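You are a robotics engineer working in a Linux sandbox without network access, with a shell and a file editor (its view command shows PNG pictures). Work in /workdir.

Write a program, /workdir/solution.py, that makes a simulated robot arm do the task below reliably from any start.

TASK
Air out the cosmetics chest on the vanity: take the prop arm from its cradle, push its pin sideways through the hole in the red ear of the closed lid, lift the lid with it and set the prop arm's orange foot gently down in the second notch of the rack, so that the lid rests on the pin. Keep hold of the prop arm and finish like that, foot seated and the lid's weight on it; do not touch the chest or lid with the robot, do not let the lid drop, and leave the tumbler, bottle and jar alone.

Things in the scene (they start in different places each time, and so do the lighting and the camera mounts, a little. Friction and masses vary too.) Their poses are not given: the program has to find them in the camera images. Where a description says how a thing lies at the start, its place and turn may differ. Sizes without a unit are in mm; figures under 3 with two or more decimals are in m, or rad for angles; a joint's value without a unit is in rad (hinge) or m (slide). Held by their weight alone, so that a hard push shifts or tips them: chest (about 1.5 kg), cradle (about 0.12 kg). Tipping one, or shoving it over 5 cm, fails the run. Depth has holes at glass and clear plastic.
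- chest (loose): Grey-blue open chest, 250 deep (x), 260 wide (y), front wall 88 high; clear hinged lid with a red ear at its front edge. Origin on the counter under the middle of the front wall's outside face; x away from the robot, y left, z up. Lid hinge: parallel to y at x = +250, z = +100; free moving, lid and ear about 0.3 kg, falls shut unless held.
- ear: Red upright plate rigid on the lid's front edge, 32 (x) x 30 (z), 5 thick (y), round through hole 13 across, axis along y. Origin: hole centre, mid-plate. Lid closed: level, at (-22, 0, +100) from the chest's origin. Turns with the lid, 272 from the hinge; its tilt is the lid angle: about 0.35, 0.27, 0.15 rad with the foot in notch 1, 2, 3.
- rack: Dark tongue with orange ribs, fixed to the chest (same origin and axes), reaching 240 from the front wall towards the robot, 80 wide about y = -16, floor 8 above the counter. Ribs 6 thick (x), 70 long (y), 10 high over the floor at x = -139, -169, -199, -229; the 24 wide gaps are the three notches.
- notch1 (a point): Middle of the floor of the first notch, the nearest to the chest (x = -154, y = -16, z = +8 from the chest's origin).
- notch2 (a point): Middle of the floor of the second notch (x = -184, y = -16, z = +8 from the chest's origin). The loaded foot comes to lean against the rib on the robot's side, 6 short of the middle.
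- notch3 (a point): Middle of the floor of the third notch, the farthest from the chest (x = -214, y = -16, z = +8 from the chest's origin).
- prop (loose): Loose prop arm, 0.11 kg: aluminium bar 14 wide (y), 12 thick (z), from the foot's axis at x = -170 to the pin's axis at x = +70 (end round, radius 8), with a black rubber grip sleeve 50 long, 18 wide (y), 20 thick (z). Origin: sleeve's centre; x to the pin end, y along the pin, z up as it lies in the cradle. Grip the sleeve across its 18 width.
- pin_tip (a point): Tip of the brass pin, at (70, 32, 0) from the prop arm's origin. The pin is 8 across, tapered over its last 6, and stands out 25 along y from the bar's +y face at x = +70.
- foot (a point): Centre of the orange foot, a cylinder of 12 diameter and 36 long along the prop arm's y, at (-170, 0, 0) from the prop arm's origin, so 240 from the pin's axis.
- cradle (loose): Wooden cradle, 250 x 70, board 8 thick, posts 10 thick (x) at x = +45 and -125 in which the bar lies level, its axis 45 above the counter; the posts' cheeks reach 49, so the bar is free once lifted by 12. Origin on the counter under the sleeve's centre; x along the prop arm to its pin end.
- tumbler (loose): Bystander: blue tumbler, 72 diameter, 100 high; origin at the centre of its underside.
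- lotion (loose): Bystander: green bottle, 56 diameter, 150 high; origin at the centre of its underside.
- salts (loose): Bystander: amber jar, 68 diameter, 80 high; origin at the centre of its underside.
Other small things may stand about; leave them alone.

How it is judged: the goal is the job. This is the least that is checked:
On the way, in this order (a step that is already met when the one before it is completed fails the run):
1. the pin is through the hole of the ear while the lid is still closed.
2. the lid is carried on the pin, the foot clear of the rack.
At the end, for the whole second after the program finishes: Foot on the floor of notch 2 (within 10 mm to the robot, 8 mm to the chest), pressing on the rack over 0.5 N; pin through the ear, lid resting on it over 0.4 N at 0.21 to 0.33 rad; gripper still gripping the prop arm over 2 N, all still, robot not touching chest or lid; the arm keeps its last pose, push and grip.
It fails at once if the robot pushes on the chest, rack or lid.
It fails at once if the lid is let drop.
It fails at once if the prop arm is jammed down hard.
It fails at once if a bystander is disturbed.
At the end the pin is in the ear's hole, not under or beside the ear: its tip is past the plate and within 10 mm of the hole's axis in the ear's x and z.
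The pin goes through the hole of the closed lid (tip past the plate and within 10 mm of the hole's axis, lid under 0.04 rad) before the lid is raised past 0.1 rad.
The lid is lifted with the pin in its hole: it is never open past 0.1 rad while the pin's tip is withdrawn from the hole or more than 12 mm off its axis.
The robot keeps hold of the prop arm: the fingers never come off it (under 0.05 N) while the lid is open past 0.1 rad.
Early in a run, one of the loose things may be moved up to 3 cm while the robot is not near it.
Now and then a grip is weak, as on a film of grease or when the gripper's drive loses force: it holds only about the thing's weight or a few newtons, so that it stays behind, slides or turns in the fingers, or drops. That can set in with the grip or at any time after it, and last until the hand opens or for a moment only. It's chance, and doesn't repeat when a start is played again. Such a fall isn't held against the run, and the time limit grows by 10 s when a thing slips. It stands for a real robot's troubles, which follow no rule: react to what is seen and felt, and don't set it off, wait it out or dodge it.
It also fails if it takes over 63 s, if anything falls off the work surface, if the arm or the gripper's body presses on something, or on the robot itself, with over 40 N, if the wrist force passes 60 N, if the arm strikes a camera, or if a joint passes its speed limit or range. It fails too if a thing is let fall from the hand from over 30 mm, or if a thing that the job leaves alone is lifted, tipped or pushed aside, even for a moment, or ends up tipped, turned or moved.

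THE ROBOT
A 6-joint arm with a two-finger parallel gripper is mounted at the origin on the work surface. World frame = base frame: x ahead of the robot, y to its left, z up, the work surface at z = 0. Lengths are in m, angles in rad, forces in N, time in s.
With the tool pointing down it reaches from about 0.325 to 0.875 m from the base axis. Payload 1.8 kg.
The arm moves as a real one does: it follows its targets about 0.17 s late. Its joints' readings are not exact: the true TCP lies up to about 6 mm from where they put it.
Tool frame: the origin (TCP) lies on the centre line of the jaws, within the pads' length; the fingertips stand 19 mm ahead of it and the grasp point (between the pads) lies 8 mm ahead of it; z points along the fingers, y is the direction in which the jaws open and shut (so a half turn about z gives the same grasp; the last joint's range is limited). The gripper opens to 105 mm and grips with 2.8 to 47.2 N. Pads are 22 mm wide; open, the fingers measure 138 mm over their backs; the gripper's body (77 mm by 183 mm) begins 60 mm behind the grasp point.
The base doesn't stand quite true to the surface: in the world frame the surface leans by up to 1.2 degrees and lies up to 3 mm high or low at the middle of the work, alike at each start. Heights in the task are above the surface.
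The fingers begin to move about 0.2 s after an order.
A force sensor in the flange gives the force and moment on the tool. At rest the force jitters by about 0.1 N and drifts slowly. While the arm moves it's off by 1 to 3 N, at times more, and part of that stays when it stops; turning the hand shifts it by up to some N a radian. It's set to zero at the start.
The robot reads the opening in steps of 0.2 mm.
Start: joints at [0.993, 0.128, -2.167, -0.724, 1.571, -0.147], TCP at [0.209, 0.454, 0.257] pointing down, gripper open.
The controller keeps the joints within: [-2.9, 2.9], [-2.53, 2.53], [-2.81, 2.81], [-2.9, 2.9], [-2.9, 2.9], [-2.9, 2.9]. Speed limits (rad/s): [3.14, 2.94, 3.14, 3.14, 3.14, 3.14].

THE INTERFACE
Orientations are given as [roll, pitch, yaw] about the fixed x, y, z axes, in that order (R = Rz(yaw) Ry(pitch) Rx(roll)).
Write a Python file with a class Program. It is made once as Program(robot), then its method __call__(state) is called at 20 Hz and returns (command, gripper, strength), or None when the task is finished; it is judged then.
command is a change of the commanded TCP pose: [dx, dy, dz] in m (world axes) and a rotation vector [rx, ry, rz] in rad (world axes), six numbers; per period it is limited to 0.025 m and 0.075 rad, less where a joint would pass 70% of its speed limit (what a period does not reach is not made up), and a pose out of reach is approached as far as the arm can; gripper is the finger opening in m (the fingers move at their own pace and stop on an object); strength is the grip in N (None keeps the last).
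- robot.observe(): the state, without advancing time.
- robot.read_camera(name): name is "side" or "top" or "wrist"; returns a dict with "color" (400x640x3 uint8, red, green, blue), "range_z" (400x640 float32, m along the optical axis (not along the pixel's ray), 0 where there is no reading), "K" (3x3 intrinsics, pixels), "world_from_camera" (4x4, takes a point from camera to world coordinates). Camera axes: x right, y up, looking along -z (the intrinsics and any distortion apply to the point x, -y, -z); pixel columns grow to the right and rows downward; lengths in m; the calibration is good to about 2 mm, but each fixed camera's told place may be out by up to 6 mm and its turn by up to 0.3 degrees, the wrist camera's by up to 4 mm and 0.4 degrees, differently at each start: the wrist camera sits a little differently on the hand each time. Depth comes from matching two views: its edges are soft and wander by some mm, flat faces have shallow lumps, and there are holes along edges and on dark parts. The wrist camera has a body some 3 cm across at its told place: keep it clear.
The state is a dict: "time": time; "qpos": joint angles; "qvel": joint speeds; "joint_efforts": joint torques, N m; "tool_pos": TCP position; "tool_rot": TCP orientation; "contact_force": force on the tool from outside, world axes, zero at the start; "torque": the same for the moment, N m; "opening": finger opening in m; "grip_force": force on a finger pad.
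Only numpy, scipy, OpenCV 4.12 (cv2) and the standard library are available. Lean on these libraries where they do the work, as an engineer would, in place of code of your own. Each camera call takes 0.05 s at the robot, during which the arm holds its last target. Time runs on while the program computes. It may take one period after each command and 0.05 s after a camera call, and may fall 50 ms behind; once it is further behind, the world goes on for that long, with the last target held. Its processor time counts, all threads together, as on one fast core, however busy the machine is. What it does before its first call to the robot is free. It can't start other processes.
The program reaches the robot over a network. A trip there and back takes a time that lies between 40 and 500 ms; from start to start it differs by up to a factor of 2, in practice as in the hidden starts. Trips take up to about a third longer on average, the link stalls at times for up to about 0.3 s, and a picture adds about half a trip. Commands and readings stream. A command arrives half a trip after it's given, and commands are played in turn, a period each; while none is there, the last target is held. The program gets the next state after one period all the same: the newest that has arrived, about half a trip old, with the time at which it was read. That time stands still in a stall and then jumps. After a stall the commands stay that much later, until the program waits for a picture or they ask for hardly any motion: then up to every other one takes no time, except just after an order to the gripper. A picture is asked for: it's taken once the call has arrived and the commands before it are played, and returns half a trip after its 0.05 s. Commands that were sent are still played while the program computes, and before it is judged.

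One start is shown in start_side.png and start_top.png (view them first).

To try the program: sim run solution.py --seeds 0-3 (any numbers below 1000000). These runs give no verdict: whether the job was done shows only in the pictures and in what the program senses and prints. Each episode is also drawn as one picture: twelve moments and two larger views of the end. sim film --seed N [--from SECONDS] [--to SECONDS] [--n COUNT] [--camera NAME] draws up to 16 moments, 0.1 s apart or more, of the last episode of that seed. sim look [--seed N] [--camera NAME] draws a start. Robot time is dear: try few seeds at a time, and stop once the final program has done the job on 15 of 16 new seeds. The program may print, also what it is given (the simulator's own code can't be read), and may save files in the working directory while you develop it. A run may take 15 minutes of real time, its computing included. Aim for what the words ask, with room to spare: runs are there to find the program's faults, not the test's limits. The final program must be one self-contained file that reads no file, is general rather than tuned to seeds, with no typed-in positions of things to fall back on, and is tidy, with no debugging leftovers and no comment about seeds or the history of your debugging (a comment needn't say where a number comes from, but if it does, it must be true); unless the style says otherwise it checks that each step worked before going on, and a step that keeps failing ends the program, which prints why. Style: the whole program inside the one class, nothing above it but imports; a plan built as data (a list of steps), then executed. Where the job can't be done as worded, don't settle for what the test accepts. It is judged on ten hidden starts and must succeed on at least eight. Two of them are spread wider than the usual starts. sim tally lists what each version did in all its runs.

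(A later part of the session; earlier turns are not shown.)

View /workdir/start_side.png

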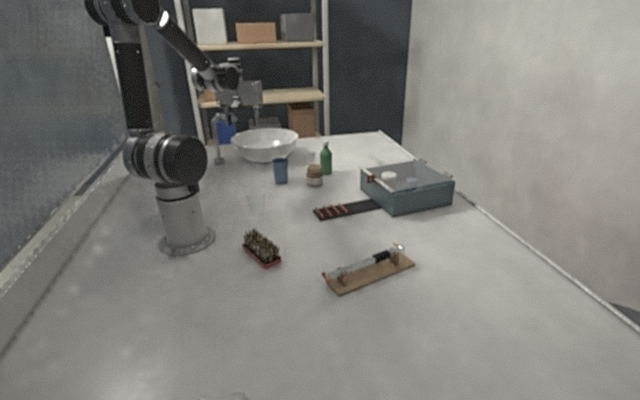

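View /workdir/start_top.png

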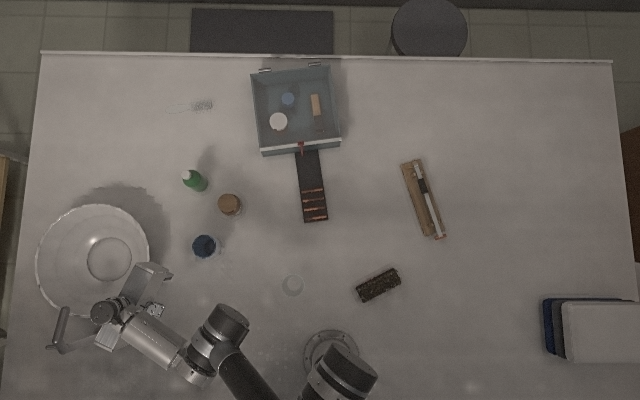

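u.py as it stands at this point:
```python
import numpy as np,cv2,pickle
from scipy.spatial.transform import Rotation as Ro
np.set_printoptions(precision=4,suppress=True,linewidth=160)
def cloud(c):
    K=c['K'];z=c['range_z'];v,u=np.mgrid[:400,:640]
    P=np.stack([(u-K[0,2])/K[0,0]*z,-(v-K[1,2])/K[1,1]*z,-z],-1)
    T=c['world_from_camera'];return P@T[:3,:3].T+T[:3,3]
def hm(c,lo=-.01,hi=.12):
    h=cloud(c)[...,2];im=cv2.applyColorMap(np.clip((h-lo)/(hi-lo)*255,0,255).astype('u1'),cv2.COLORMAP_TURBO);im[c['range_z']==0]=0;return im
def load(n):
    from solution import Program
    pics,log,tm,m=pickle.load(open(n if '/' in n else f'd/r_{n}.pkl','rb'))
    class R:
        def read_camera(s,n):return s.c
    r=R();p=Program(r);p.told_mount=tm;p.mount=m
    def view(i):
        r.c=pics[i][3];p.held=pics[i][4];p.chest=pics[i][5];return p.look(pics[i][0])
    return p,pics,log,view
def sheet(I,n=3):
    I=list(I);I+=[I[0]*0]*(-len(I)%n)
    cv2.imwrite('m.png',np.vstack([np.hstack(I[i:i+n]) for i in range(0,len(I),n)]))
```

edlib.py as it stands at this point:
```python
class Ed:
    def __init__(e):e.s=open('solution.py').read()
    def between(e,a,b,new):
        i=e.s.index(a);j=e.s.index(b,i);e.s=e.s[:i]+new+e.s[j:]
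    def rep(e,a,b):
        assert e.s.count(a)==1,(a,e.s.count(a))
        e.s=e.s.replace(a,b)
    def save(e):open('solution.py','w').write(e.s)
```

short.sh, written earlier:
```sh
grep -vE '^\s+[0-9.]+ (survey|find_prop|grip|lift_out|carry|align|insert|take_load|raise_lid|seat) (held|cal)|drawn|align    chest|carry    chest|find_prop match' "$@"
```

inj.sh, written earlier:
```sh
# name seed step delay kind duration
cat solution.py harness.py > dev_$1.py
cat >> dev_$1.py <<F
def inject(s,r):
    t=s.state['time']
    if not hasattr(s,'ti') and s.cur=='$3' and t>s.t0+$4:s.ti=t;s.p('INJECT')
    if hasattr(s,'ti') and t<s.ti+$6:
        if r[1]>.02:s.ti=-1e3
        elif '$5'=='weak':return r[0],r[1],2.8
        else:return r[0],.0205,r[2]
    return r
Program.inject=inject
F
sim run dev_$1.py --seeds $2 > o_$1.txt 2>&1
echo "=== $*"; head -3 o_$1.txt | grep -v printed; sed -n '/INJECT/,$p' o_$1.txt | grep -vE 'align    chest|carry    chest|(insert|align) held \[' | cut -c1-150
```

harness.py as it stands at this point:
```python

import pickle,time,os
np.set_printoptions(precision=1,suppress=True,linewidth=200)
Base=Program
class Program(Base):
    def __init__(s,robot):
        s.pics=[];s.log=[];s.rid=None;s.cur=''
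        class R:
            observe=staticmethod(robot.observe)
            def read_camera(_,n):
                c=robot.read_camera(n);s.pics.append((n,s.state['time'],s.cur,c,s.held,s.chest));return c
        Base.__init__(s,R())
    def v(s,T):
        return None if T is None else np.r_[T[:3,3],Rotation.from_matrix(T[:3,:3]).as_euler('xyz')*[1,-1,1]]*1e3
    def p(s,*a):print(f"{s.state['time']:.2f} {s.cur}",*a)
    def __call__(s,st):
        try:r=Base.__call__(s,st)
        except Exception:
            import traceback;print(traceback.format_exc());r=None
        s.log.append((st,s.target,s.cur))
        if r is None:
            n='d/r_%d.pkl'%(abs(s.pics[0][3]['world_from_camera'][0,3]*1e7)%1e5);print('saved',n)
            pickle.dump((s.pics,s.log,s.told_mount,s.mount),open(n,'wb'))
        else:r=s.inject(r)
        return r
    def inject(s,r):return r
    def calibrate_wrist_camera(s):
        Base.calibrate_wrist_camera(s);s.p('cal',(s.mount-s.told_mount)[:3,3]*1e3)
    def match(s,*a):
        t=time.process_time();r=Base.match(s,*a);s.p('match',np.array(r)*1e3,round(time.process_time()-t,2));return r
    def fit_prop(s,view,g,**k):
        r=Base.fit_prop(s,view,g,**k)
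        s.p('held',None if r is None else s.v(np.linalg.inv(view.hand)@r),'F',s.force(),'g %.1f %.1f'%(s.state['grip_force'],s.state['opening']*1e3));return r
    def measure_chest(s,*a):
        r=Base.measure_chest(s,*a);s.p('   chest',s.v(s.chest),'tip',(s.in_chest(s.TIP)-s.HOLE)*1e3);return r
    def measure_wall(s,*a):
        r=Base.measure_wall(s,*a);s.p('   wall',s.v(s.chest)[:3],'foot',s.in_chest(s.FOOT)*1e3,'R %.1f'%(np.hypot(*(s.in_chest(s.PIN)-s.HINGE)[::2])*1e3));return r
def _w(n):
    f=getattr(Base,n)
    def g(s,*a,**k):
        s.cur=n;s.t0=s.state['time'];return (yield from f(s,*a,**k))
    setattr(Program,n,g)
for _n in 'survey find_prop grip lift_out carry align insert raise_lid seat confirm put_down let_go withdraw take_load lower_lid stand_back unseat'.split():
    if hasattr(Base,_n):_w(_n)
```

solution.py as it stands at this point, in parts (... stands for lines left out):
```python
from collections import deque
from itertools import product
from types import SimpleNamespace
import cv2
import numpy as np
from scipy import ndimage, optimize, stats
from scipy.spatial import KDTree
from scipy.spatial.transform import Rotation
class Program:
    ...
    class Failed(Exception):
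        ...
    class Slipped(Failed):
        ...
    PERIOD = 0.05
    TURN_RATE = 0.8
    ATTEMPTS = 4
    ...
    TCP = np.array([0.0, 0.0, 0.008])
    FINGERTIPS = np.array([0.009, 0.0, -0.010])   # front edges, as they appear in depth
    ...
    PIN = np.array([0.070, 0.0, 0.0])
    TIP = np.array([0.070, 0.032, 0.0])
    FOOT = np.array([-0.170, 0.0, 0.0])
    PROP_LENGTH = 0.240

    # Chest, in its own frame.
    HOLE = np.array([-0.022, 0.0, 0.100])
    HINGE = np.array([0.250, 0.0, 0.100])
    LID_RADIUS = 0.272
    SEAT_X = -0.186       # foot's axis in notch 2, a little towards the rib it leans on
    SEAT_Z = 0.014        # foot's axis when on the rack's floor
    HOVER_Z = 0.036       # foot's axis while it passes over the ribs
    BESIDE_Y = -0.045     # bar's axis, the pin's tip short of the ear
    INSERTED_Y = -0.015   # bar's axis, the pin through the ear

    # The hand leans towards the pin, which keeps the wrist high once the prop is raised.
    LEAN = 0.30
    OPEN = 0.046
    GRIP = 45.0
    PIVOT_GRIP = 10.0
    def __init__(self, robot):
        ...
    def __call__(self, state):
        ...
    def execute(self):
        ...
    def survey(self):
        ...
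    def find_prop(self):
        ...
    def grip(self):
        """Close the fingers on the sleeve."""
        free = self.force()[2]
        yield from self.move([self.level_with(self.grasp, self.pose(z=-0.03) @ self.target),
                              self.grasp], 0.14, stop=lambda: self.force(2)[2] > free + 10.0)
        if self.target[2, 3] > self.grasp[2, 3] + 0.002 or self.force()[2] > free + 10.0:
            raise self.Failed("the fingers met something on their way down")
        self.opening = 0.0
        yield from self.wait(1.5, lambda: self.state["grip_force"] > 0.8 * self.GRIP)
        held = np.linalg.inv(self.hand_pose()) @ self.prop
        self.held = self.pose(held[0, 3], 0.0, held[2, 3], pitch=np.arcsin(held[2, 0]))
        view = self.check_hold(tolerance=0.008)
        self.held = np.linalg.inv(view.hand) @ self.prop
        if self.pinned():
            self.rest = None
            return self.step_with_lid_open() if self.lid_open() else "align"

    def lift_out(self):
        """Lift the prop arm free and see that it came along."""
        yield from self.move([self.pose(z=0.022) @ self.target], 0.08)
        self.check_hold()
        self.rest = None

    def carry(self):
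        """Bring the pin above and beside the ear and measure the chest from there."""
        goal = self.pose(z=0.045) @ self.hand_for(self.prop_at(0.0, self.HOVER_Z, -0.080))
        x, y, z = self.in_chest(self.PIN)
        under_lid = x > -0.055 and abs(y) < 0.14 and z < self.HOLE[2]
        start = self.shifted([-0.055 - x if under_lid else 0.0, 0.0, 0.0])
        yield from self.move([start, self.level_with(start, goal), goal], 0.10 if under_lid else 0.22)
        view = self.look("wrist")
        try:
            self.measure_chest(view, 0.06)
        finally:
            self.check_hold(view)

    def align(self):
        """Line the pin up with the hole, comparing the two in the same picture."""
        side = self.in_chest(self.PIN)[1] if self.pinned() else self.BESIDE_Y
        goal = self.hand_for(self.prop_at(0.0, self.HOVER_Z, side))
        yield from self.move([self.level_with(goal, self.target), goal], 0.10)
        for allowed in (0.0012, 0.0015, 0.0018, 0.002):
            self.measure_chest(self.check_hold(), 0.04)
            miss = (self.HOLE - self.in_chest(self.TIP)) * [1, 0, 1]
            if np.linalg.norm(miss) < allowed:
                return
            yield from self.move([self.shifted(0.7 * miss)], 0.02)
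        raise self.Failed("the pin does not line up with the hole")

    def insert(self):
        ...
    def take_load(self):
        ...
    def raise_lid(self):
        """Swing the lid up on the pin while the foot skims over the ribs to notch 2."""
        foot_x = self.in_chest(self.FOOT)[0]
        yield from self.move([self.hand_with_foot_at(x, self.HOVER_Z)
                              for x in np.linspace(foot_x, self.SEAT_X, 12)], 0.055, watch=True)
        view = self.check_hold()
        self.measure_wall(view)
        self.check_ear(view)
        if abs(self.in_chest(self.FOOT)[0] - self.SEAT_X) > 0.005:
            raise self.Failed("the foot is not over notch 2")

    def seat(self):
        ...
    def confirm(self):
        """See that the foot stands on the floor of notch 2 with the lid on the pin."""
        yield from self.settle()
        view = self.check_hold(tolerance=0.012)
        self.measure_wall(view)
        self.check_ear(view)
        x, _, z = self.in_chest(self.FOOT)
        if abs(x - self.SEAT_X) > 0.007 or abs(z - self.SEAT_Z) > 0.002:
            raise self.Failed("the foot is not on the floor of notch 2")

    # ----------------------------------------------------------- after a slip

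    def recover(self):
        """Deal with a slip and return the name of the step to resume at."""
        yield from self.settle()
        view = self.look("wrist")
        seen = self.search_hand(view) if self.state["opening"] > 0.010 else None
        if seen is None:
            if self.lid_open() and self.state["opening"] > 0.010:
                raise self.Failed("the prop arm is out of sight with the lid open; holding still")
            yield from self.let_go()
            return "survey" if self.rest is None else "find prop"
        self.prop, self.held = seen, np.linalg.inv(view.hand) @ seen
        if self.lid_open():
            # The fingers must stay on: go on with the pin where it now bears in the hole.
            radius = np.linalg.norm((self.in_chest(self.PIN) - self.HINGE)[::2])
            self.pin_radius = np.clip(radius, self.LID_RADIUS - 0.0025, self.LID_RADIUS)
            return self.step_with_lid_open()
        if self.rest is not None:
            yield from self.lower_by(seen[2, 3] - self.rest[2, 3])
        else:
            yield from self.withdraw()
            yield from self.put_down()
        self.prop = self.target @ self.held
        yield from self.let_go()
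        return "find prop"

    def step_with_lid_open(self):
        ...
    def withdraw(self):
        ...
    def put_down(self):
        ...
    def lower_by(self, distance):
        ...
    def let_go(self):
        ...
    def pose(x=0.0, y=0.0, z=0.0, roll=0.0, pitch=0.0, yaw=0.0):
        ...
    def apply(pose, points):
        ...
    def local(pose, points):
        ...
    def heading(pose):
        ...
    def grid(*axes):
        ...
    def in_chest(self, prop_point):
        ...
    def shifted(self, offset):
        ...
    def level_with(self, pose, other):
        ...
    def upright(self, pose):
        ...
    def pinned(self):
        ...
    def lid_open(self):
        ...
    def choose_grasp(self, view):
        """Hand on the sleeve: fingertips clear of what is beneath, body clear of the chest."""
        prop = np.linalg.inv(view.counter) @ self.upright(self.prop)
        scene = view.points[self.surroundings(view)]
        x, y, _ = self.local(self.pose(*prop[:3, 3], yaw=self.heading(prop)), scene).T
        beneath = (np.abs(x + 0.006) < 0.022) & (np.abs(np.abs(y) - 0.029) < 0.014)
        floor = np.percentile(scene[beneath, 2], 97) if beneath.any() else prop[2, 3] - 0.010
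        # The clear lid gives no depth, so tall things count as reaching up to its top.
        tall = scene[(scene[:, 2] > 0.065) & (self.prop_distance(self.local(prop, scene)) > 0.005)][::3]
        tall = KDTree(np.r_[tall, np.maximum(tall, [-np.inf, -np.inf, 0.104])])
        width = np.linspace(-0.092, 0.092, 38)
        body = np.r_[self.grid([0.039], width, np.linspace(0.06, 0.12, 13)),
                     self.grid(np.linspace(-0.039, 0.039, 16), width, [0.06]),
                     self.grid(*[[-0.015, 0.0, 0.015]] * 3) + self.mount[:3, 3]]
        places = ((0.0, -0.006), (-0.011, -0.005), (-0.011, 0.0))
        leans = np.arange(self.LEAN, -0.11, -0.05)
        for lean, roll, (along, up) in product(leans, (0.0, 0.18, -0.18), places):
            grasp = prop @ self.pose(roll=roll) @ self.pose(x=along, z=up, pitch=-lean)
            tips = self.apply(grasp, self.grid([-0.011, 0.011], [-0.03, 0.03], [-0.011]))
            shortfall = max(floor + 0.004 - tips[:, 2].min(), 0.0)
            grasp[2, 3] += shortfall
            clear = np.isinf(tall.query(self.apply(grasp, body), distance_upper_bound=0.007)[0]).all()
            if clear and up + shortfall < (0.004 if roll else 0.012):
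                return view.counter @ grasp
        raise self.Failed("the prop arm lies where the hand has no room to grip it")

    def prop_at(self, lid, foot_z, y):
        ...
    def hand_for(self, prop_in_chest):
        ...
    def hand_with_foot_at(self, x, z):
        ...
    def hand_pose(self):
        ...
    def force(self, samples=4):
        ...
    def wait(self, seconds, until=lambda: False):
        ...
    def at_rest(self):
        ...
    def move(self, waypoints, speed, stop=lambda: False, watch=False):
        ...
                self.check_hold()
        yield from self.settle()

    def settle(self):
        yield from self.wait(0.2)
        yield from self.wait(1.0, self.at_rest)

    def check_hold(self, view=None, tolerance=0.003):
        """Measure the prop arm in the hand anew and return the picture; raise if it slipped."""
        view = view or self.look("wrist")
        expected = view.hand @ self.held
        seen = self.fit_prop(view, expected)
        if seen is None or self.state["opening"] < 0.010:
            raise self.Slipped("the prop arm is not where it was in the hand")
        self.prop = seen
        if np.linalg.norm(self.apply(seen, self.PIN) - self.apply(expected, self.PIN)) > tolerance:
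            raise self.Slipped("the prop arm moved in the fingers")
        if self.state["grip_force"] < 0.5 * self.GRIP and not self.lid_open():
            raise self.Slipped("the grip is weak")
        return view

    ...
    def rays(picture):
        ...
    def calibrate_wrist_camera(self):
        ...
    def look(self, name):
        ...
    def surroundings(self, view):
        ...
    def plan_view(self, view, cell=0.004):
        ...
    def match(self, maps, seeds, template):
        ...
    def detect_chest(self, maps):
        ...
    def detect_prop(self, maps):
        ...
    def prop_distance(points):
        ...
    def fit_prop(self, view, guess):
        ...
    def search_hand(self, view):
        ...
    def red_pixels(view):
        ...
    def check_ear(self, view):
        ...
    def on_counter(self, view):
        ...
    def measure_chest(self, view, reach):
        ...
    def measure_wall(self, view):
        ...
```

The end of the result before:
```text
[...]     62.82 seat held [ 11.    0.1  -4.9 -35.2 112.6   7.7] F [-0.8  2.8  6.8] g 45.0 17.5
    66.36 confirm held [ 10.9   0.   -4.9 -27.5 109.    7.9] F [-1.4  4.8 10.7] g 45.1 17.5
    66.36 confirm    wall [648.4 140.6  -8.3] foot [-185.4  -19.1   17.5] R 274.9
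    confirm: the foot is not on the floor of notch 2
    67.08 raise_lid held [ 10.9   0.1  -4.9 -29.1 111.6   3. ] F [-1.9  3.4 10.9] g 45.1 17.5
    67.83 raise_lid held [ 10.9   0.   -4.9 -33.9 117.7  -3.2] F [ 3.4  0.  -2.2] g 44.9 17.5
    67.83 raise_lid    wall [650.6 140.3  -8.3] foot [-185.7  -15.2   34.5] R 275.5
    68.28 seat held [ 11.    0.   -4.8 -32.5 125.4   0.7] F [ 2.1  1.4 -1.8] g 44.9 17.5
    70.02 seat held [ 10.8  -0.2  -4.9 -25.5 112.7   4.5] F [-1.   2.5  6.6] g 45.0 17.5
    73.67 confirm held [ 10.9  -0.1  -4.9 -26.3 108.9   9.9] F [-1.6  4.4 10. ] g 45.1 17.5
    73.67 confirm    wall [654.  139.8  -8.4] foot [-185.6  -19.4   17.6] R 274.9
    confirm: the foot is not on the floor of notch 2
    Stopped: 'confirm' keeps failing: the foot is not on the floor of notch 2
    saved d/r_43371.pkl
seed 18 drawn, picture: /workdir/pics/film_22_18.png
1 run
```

```bash
cd /workdir; sed -n '1,/insert: the/p' o_f.txt | cut -c1-140; python3 -c "
from u import *
p,pics,log,view=load('43371')
g=lambda t:min([x for x in pics if x[0]=='wrist'],key=lambda x:abs(x[1]-t))[3]['color'][...,::-1]
I=[g(t) for t in (27.5,34.2,39.4,49,52)]
p,pics,log,view=load('43352')
sheet(I+[g(18.2)])"
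```

View /workdir/m.png

```text
seed 18: stopped at 73.84 s: the program stopped with an error, or used up its computing time (73.84 s, 0.53 s of it while the program compu
  peaks (forces smoothed over 0.04 s; joint_speed as a share of its limit): {'wrist_N': 16.77, 'joint_speed': 0.31}
  printed:
    Traceback (most recent call last):
      File "/workdir/dev_f.py", line 744, in __call__
        pickle.dump((s.pics,s.log,s.told_mount,s.mount),open(n,'wb'))
        ~~~~~~~~~~~^^^^^^^^^^^^^^^^^^^^^^^^^^^^^^^^^^^^^^^^^^^^^^^^^^
    OSError: [Errno 27] File too large
    0.12 survey cal [ 1.6  0.6 -3. ]
    0.12 survey match [ 550.   108.  -174.5  907.5] 0.05
    0.12 survey match [ 554.  -272.   -43.6  990.3] 0.03
    4.10 find_prop match [ 549.5 -271.9  -43.6 1000. ] 0.01
    4.10 find_prop held [  35.2   -1.  -121.1   -5.1  131.2   10.4] F [2.  1.7 0.3] g 0.0 46.0
    6.40 grip held [ -1.7  -0.4   4.2 -11.3 296.8   1.6] F [1.1 1.8 0.3] g 45.0 17.5
    7.42 lift_out held None F [1.6 1.3 0.3] g 4.4 17.9
    lift out: the prop arm is not where it was in the hand
    7.81 lift_out held [  5.4  -0.3 -15.2 -11.8 299.5  -1.4] F [1.8 1.6 0.4] g 4.4 17.9
    11.45 find_prop match [ 554.7 -271.7  -43.6 1000. ] 0.01
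    11.45 find_prop held [  36.8    0.8 -122.2   -3.3  129.6   -2.4] F [2.1 1.7 0.3] g 0.0 46.0
    13.80 grip held [ -1.7  -0.1   4.1  -8.3 296.6   1.2] F [1.3 1.6 0.5] g 45.0 17.5
    14.80 lift_out held [ -1.7  -0.3   4.1  -9.5 298.7   0.6] F [ 1.5  1.8 -1.5] g 45.0 17.5
    17.66 carry    chest [ 631.2  140.8   -7.5    9.5  -19.7 -149.2] tip [  68.4 -379.1  -33.9]
    17.66 carry held [ -1.8  -0.4   4.1  -5.6 298.5   0.2] F [ 2.8  2.  -0.9] g 45.0 17.5
    19.21 align INJECT
    19.45 align held [  -4.2    4.8    6.8 -195.9  298.9  -16.8] F [ 2.9  1.7 -1.3] g 45.0 17.5
    align: the prop arm moved in the fingers
    19.85 align held None F [2.9 1.5 0.2] g 0.0 20.5
    19.85 align held None F [2.9 1.5 0.2] g 0.0 20.5
    19.85 align held None F [2.9 1.5 0.2] g 0.0 20.5
    24.45 survey match [546.  104.    0.  998.8] 0.03
    27.51 find_prop match [542.7 102.2 -43.6 995.7] 0.01
    27.51 find_prop held [  39.    -2.2 -137.3  494.   174.5  -14.9] F [2.1 1.7 0.1] g 0.0 46.0
    30.05 grip held [ 10.8   0.1  -4.8 426.   99.1  -1.3] F [2.6 0.9 0.1] g 45.0 22.5
    31.35 lift_out held [ 10.8  -0.3  -5.  -29.3 114.5 -10.5] F [ 2.1  1.5 -0.8] g 44.9 17.5
    34.22 carry    chest [ 633.6  140.3   -7.9    8.6  -19.3 -143.7] tip [  5.3 -10.  -53.2]
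    34.22 carry held [ 10.8  -0.5  -4.9 -25.9 113.5  -8.8] F [ 3.4  0.4 -1.8] g 44.9 17.5
    35.76 align held [ 10.8  -0.3  -4.9 -26.4 113.3  -9.2] F [ 3.4  0.4 -2.1] g 44.9 17.5
    35.76 align    chest [ 632.8  140.9   -8.     8.1  -19.2 -145.5] tip [  5.4 -16.5 -10.5]
    36.87 align held [ 10.9  -0.4  -5.  -28.  113.7  -7.8] F [ 3.5  0.3 -1.9] g 44.9 17.5
    36.87 align    chest [ 632.9  140.9   -7.9    8.   -19.1 -147.2] tip [  1.  -16.5  -3.9]
    37.62 align held [ 10.8  -0.4  -5.  -27.1 113.2 -10.8] F [ 3.5  0.2 -2.1] g 44.9 17.5
    37.62 align    chest [ 633.1  140.9   -8.     7.9  -19.  -146.3] tip [  0.2 -17.   -0.8]
    38.06 insert held [ 10.8  -0.4  -5.  -25.1 113.3  -9.9] F [ 3.3  0.  -2. ] g 44.9 17.5
    38.49 insert held [ 10.8  -0.4  -5.  -18.3 113.3  -9.1] F [ 3.5  0.2 -2.3] g 44.9 17.5
    39.44 insert held [ 10.7  -0.2  -5.1 -31.3 105.9  -9. ] F [ 4.1 -0.8 -3.2] g 44.9 17.5
    39.44 insert    chest [ 633.4  142.8   -7.     7.6  -18.9 -145.5] tip [ 0.4 11.8 -1.9]
    40.98 insert held [ 10.8  -0.4  -4.9 -27.  112.9  -7.4] F [ 3.5  0.4 -2.1] g 44.9 17.5
    insert: the pin did not go through the hole
Traceback (most recent call last):
  File "<string>", line 3, in <module>
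    p,pics,log,view=load('43371')
                    ~~~~^^^^^^^^^
  File "/workdir/u.py", line 12, in load
    pics,log,tm,m=pickle.load(open(n if '/' in n else f'd/r_{n}.pkl','rb'))
                  ~~~~~~~~~~~^^^^^^^^^^^^^^^^^^^^^^^^^^^^^^^^^^^^^^^^^^^^^^
_pickle.UnpicklingError: pickle data was truncated
```

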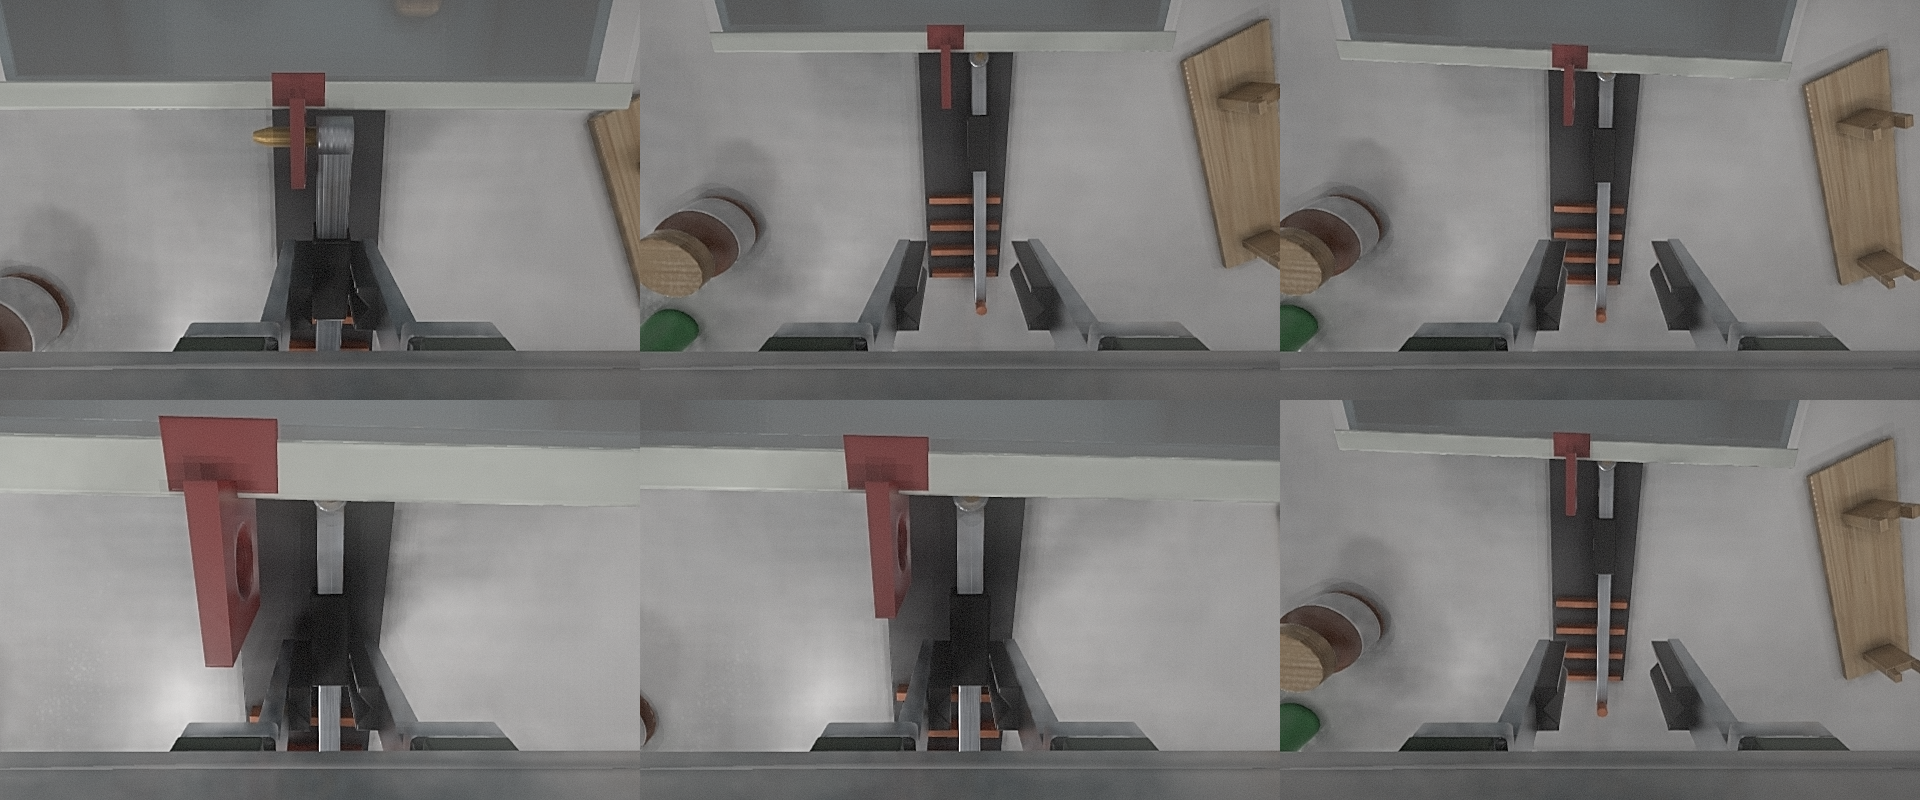

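```bash
cd /workdir; python3 -c "
from u import *
p,pics,log,view=load('43352')
c=min([x for x in pics if x[0]=='wrist'],key=lambda x:abs(x[1]-18.2))[3]
sheet([cv2.resize(a[:360,170:470],None,fx=2.5,fy=2.5) for a in(c['color'][...,::-1],hm(c))],2)"; du -sh d
```

View /workdir/m.png

```text
623M	d
```

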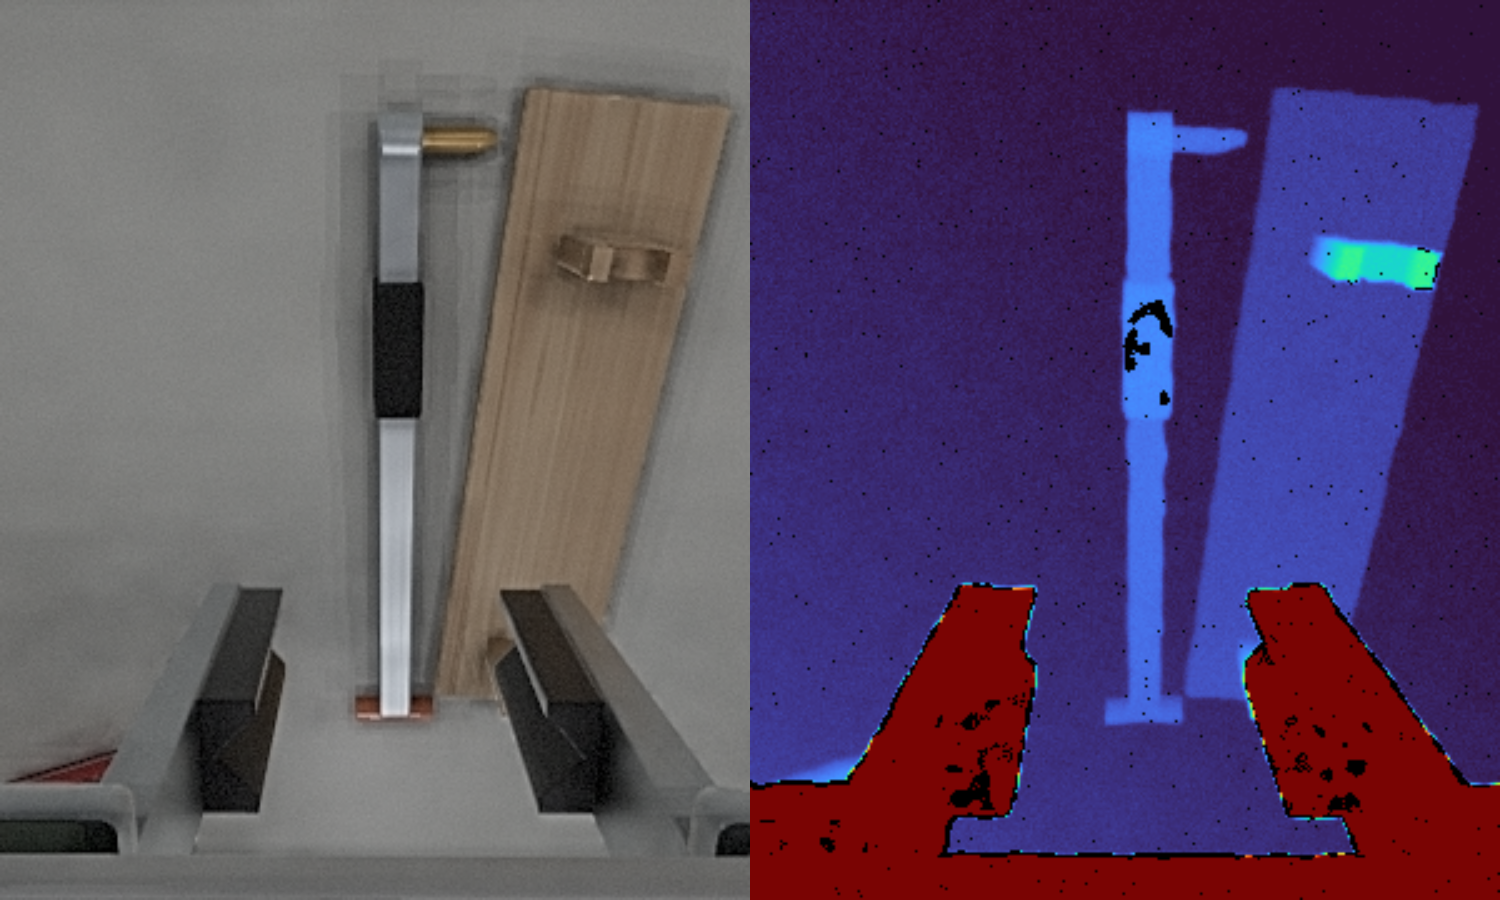

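```bash
cd /workdir; rm d/r_*; python3 - <<'E'
from edlib import *
e=Ed()
e.rep("SEAT_X = -0.186       # foot's axis in notch 2, a little towards the rib it leans on","SEAT_X = -0.185       # foot's axis in notch 2")
e.rep('''        view = self.check_hold(tolerance=0.008)
        self.held = np.linalg.inv(view.hand) @ self.prop
''','''        self.note_hold(self.check_hold(tolerance=0.008))
''')
e.rep('''        self.check_hold()
        self.rest = None''','''        self.note_hold(self.check_hold())
        self.rest = None''')
e.rep("            self.check_hold(view)\n","            self.note_hold(self.check_hold(view))\n")
e.rep('''            self.measure_chest(self.check_hold(), 0.04)
''','''            view = self.check_hold()
            self.note_hold(view)
            self.measure_chest(view, 0.04)
            if self.prop[:3, 1] @ self.chest[:3, 1] < np.cos(0.05):
                raise self.Failed("the pin is not square to the ear")
''')
e.rep('''        view = self.check_hold()
        self.measure_wall(view)''','''        view = self.check_hold()
        self.note_hold(view)
        self.measure_wall(view)''')
e.rep('''            raise self.Failed("the foot is not on the floor of notch 2")
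''','''            raise self.Failed("the foot is not on the floor of notch 2")
        if self.state["grip_force"] < 2.0:
            raise self.Slipped("the grip is weak")
''')
e.between('''        seen = self.search_hand(view) if''','''        if self.lid_open():
            # The fingers''','''        if self.state["opening"] < 0.010 or self.state["grip_force"] < 0.05:
            yield from self.let_go()
            return "survey" if self.rest is None else "find prop"
        seen = self.search_hand(view)
        if seen is None and self.lid_open():
            raise self.Failed("the prop arm is out of sight with the lid open; holding still")
        if seen is None:
            seen = view.hand @ self.held if self.rest is None else self.rest
        self.prop = seen
        self.note_hold(view)
''')
e.rep("    def check_hold(",'''    def note_hold(self, view):
        """Plan from here on with the prop arm where this picture showed it in the hand."""
        self.held = np.linalg.inv(view.hand) @ self.prop

    def check_hold(''')
e.rep("        leans = np.arange(self.LEAN, -0.11, -0.05)\n",'''        # Leaning moves the wrist outwards, so there is less of it near the end of the reach.
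        most = np.interp(np.hypot(*prop[:2, 3]), [0.79, 0.86], [self.LEAN, 0.0])
        leans = np.arange(most, -0.11, -0.05)
''')
e.save()
s=open('harness.py').read()
s=s.replace('''        s.log.append(''','''        if r is None:
            s.tail=getattr(s,'tail',[])+[st['contact_force'][2]]
            if len(s.tail)<31:return np.zeros(6),s.opening,s.strength
            z=[x['contact_force'][2] for x,_,c in s.log if c=='seat']
            if z:s.p('TAIL press',np.array(s.tail[:30]).reshape(-1,5).mean(1)-np.median(z[15:35]))
        s.log.append(''').replace("(s.pics,s.log","(s.pics[:40],s.log").replace("*1e7)%1e5","*1e10)%1e5")
open('harness.py','w').write(s)
E
sh inj.sh f 18 align 1.5 drop 0.5 | grep -v 'raise_lid held'; cat solution.py harness.py > dev.py; sim run dev.py --seeds 20-27 > o2.txt; sh short.sh o2.txt
```

```text
=== f 18 align 1.5 drop 0.5
seed 18: ran (40.89 s, 0.27 s of it while the program computed)
  peaks (forces smoothed over 0.04 s; joint_speed as a share of its limit): {'wrist_N': 2.04, 'joint_speed': 0.31}
    11.86 align INJECT
    12.17 align held None F [ 2.6  1.8 -1. ] g 0.0 18.9
    align: the prop arm is not where it was in the hand
    17.02 survey match [550.  100.   43.6 985.1] 0.03
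    20.02 find_prop match [ 542.7   98.8    0.  1000. ] 0.01
    20.02 find_prop held None F [1.9 1.9 0.3] g 0.0 46.0
    find prop: the prop arm does not lie as it can be used
    22.93 survey match [550.  100.    0.  998.2] 0.03
    25.98 find_prop match [542.3  96.8   0.  997. ] 0.01
    25.98 find_prop held None F [2.2 1.7 0.3] g 0.0 46.0
    find prop: the prop arm does not lie as it can be used
    28.87 survey match [550.  100.   43.6 996.8] 0.02
    31.93 find_prop match [ 544.8   99.3    0.  1000. ] 0.01
    31.93 find_prop held None F [1.7 1.7 0.1] g 0.0 46.0
    find prop: the prop arm does not lie as it can be used
    34.80 survey match [550.  100.    0.  987.5] 0.02
    37.87 find_prop match [ 542.8   97.8    0.  1000. ] 0.01
    37.87 find_prop held None F [1.8 1.4 0.2] g 0.0 46.0
    find prop: the prop arm does not lie as it can be used
    Stopped: 'find prop' keeps failing: the prop arm does not lie as it can be used
    saved d/r_71955.pkl
seed 18 drawn, picture: /workdir/pics/film_23_18.png
1 run
seed 20: ran (24.39 s, 0.17 s of it while the program computed)
  peaks (forces smoothed over 0.04 s; joint_speed as a share of its limit): {'wrist_N': 2.93, 'joint_speed': 0.32}
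  printed:
    0.10 survey match [634.  -64.    0.  963.6] 0.05
    0.10 survey match [ 514.  -276.   523.6  893.3] 0.02
    13.25 insert    chest [712.8 -62.8 -10.8  15.3 -21.8  14.2] tip [ 0.7 16.4  0.1]
    16.38 raise_lid    wall [712.5 -62.8 -11.3] foot [-185.3  -13.9   37. ] R 272.0
    21.43 confirm held [ -1.6  -0.5   4.9   0.8 288.7   2. ] F [ 6.4 -1.7  4.2] g 45.0 17.5
    21.43 confirm    wall [712.6 -62.8 -11.3] foot [-185.3  -15.2   13.9] R 271.6
    Done: the foot is seated in notch 2 and the lid rests on the pin.
    23.05 confirm TAIL press [4.6 4.6 4.6 4.5 4.6 4.7]
    saved d/r_76998.pkl
seed 21: ran (33.54 s, 0.38 s of it while the program computed)
  peaks (forces smoothed over 0.04 s; joint_speed as a share of its limit): {'wrist_N': 5.86, 'joint_speed': 0.34}
  printed:
    0.11 survey match [ 610.    24.  -130.9  850.7] 0.05
    0.11 survey match [ 494.  -320.  -130.9  989. ] 0.02
    lift out: the prop arm is not where it was in the hand
    21.38 insert    chest [ 696.6   -0.3  -10.1    5.9  -19.2 -144.3] tip [ 0.5 16.6 -0.5]
    24.83 raise_lid    wall [697.   -0.3 -10.4] foot [-186.5  -15.3   36.8] R 272.5
    30.55 confirm held [ -2.1  -0.2   4.2 -10.6 282.4   1.6] F [ 3.4 -1.9  4.2] g 45.0 17.5
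    30.55 confirm    wall [697.1  -0.3 -10.4] foot [-185.8  -14.2   13.6] R 271.6
    Done: the foot is seated in notch 2 and the lid rests on the pin.
    32.18 confirm TAIL press [5.5 5.5 5.3 5.3 5.3 5.3]
    saved d/r_17661.pkl
seed 22: ran (25.72 s, 0.23 s of it while the program computed)
  peaks (forces smoothed over 0.04 s; joint_speed as a share of its limit): {'wrist_N': 8.96, 'joint_speed': 0.33}
  printed:
    0.09 survey match [626.   76.   43.6 949.7] 0.05
    0.09 survey match [ 510.  -288.  -130.9  973.6] 0.03
    13.91 insert    chest [718.1  87.9  -9.5  12.1 -14.2  63. ] tip [-0.3 16.4 -0.8]
    17.16 raise_lid    wall [718.5  87.9  -9.7] foot [-186.3  -15.1   36.6] R 272.4
    22.76 confirm held [ -2.6  -0.1   4.   -7.7 286.    1.8] F [3.8 1.9 3.5] g 45.0 17.5
    22.76 confirm    wall [718.4  87.9  -9.7] foot [-184.9  -14.3   13.3] R 271.6
    Done: the foot is seated in notch 2 and the lid rests on the pin.
    24.38 confirm TAIL press [6.3 6.2 6.9 9.2 9.2 9.1]
    saved d/r_20392.pkl
seed 23: ran (25.59 s, 0.2 s of it while the program computed)
  peaks (forces smoothed over 0.04 s; joint_speed as a share of its limit): {'wrist_N': 4.49, 'joint_speed': 0.31}
  printed:
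    0.09 survey match [ 586.   100.  -130.9  939.9] 0.05
    0.09 survey match [ 534.  -184.   261.8  912.2] 0.02
    13.70 insert    chest [ 674.4   93.6   -9.7    6.7  -23.4 -137.7] tip [ 0.4 16.5 -0.1]
    17.02 raise_lid    wall [674.6  93.6  -9.7] foot [-186.6  -14.8   36.6] R 272.4
    22.63 confirm held [ -1.5  -0.3   4.8  -8.2 283.2  -0.4] F [ 1.8 -6.4  4.6] g 45.0 17.5
    22.63 confirm    wall [674.7  93.6  -9.8] foot [-185.9  -13.8   13.5] R 271.8
    Done: the foot is seated in notch 2 and the lid rests on the pin.
    24.24 confirm TAIL press [5.8 5.7 5.7 5.6 5.7 5.6]
    saved d/r_59014.pkl
seed 24: ran (32.46 s, 0.28 s of it while the program computed)
  peaks (forces smoothed over 0.04 s; joint_speed as a share of its limit): {'wrist_N': 3.46, 'joint_speed': 0.33}
  printed:
    0.12 survey match [626.   36.    0.  983.6] 0.05
    0.12 survey match [ 542.  -332.     0.   978.9] 0.02
    lift out: the prop arm is not where it was in the hand
    20.20 insert    chest [695.5  16.4  -9.9  15.6 -15.6   8.2] tip [ 0.9 16.5  0.3]
    23.66 raise_lid    wall [695.8  16.4 -10.3] foot [-186.4  -13.2   36.9] R 272.6
    29.43 confirm held [ -2.5  -0.3   4.4  -3.9 285.5   4.3] F [3.1 2.2 2.4] g 45.0 17.5
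    29.43 confirm    wall [695.9  16.4 -10.3] foot [-185.3  -15.8   13.5] R 271.4
    Done: the foot is seated in notch 2 and the lid rests on the pin.
    31.10 confirm TAIL press [5.1 4.9 4.8 4.9 4.9 4.9]
    saved d/r_57452.pkl
seed 25: ran (24.86 s, 0.21 s of it while the program computed)
  peaks (forces smoothed over 0.04 s; joint_speed as a share of its limit): {'wrist_N': 7.05, 'joint_speed': 0.32}
  printed:
    0.09 survey match [586.  -48.  -43.6 897.4] 0.04
    0.09 survey match [ 510. -264.  480.  913.] 0.02
    13.05 insert    chest [679.4 -47.5 -11.   16.1 -16.  -41.8] tip [ 0.4 16.4 -0. ]
    16.25 raise_lid    wall [680.3 -47.5 -11.2] foot [-187.   -14.6   37.2] R 272.9
    21.89 confirm held [ -2.6  -0.3   4.2  -2.9 285.5   3.3] F [3.3 0.9 3.7] g 45.0 17.5
    21.89 confirm    wall [680.3 -47.5 -11.2] foot [-184.9  -15.1   13.5] R 271.5
    Done: the foot is seated in notch 2 and the lid rests on the pin.
    23.52 confirm TAIL press [6.4 7.1 7.1 7.1 7.1 7.2]
    saved d/r_65117.pkl
seed 26: ran (25.28 s, 0.22 s of it while the program computed)
  peaks (forces smoothed over 0.04 s; joint_speed as a share of its limit): {'wrist_N': 4.85, 'joint_speed': 0.33}
  printed:
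    0.11 survey match [626.  -72.   43.6 973.5] 0.05
    0.11 survey match [ 538.  -304.  -349.1  965.3] 0.03
    13.67 insert    chest [723.7 -36.3 -10.9  16.7 -19.3  76.7] tip [ 0.2 16.5 -0.6]
    17.00 raise_lid    wall [723.7 -36.3 -11.6] foot [-185.4  -15.9   37.6] R 272.1
    22.28 confirm held [ -1.7   0.1   5.   -0.7 285.7   1. ] F [ 4.2 -0.   3.6] g 45.0 17.5
    22.28 confirm    wall [723.7 -36.2 -11.6] foot [-185.2  -14.4   14.1] R 271.7
    Done: the foot is seated in notch 2 and the lid rests on the pin.
    23.93 confirm TAIL press [6.4 6.5 6.5 6.5 6.6 6.5]
    saved d/r_6583.pkl
seed 27: ran (15.97 s, 0.19 s of it while the program computed)
  peaks (forces smoothed over 0.04 s; joint_speed as a share of its limit): {'wrist_N': 2.39, 'joint_speed': 0.32}
  printed:
    0.11 survey match [570.   40.  -87.3 941.6] 0.04
    0.11 survey match [ 630.  -164.  -305.4  959.6] 0.02
    align: the ear of the closed lid is not in sight
    align: the ear of the closed lid is not in sight
    align: the ear of the closed lid is not in sight
    align: the ear of the closed lid is not in sight
    Stopped: 'align' keeps failing: the ear of the closed lid is not in sight
    saved d/r_8066.pkl
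8 run
```

```bash
cd /workdir; sed -n '/^seed 27: ran/,$p' o2.txt | head -30; grep -B2 -A1 'lift out:' o2.txt; python3 -c "
from u import *
p,pics,log,view=load('8066')
I=[x[3]['color'][...,::-1] for x in pics]
I=[I[i] for i in (2,3,5,6)]
v=view(6);a=v.color.copy();a[p.red_pixels(v)]=(0,255,0);I.append(a[...,::-1]);I.append(hm(pics[6][3]))
m=(abs(v.points[...,2]-.115)<.002)&v.valid;m[200:]=0;print(m.sum(),np.percentile(v.color[m],[10,50,90],axis=0))
p,pics,log,view=load('71955')
sheet(I+[pics[-1][3]['color'][...,::-1],hm(pics[-1][3])])"
```

View /workdir/m.png

```text
seed 27: ran (15.97 s, 0.19 s of it while the program computed)
  peaks (forces smoothed over 0.04 s; joint_speed as a share of its limit): {'wrist_N': 2.39, 'joint_speed': 0.32}
  printed:
    0.11 survey cal [-0.8  2.3  0.7]
    0.11 survey match [570.   40.  -87.3 941.6] 0.04
    0.11 survey match [ 630.  -164.  -305.4  959.6] 0.02
    3.67 find_prop match [ 612.5 -156.9 -349.1 1000. ] 0.01
    3.67 find_prop held [  22.     1.3 -123.8   14.8  129.1  -23.8] F [-4.4 -2.1  0.1] g 0.0 46.0
    6.08 grip held [  10.5    0.2    0.2 -152.6  148.1   -4.1] F [-4.1 -1.8  0.3] g 45.0 18.9
    7.16 lift_out held [  10.6    0.1    0.3 -154.5  149.4   -1.8] F [-4.4 -1.6 -1.4] g 44.9 18.7
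    9.59 carry    chest [655.3  32.5  -9.4   6.9 -15.2 -58.9] tip [  68.2 -178.5  -33.4]
    9.59 carry held [  10.6    0.3    0.3 -150.6  148.7   -1. ] F [-2.9 -2.4 -1. ] g 44.9 18.7
    11.06 align held [  10.5    0.2    0.3 -150.7  149.3   -2.1] F [-2.9 -2.  -1. ] g 44.9 18.7
    align: the ear of the closed lid is not in sight
    11.69 align held [  10.6    0.1    0.3 -152.8  149.7   -3. ] F [-2.8 -1.8 -1.2] g 44.9 18.7
    align: the ear of the closed lid is not in sight
    12.33 align held [  10.6    0.2    0.3 -150.7  149.2   -2.4] F [-2.9 -2.1 -1.3] g 44.9 18.7
    align: the ear of the closed lid is not in sight
    12.97 align held [  10.6    0.2    0.3 -153.3  149.    -2.7] F [-2.9 -2.2 -1.6] g 44.9 18.7
    align: the ear of the closed lid is not in sight
    Stopped: 'align' keeps failing: the ear of the closed lid is not in sight
    saved d/r_8066.pkl
seed 20 drawn, picture: /workdir/pics/film_31_20.png
seed 21 drawn, picture: /workdir/pics/film_31_21.png
seed 22 drawn, picture: /workdir/pics/film_31_22.png
seed 23 drawn, picture: /workdir/pics/film_31_23.png
seed 24 drawn, picture: /workdir/pics/film_31_24.png
seed 25 drawn, picture: /workdir/pics/film_31_25.png
seed 26 drawn, picture: /workdir/pics/film_31_26.png
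seed 27 drawn, picture: /workdir/pics/film_31_27.png
    6.30 grip held [ -2.2  -0.2   4.2 -12.  297.1   3.6] F [-0.6 -1.7 -0.6] g 45.0 17.5
    7.24 lift_out held None F [-0.3 -1.6 -0.5] g 2.4 17.9
    lift out: the prop arm is not where it was in the hand
    7.63 lift_out held [  4.9  -0.2 -15.1 -14.  299.7   5.1] F [ 0.2 -2.  -0.2] g 2.4 17.9
--
    6.34 grip held [ -2.3   0.    4.5  -7.6 298.4   5.4] F [2.2 1.7 0.2] g 45.0 17.5
    7.28 lift_out held None F [2.1 1.7 0. ] g 8.7 17.7
    lift out: the prop arm is not where it was in the hand
    7.67 lift_out held [  6.4  -0.2 -14.9  -1.9 300.2   7.2] F [2.5 1.6 0.7] g 8.7 17.7
Traceback (most recent call last):
  File "<string>", line 7, in <module>
    m=(abs(v.points[...,2]-.115)<.002)&v.valid;m[200:]=0;print(m.sum(),np.percentile(v.color[m],[10,50,90],axis=0))
                                                                       ~~~~~~~~~~~~~^^^^^^^^^^^^^^^^^^^^^^^^^^^^^^
IndexError: index 0 is out of bounds for axis 0 with size 0
```

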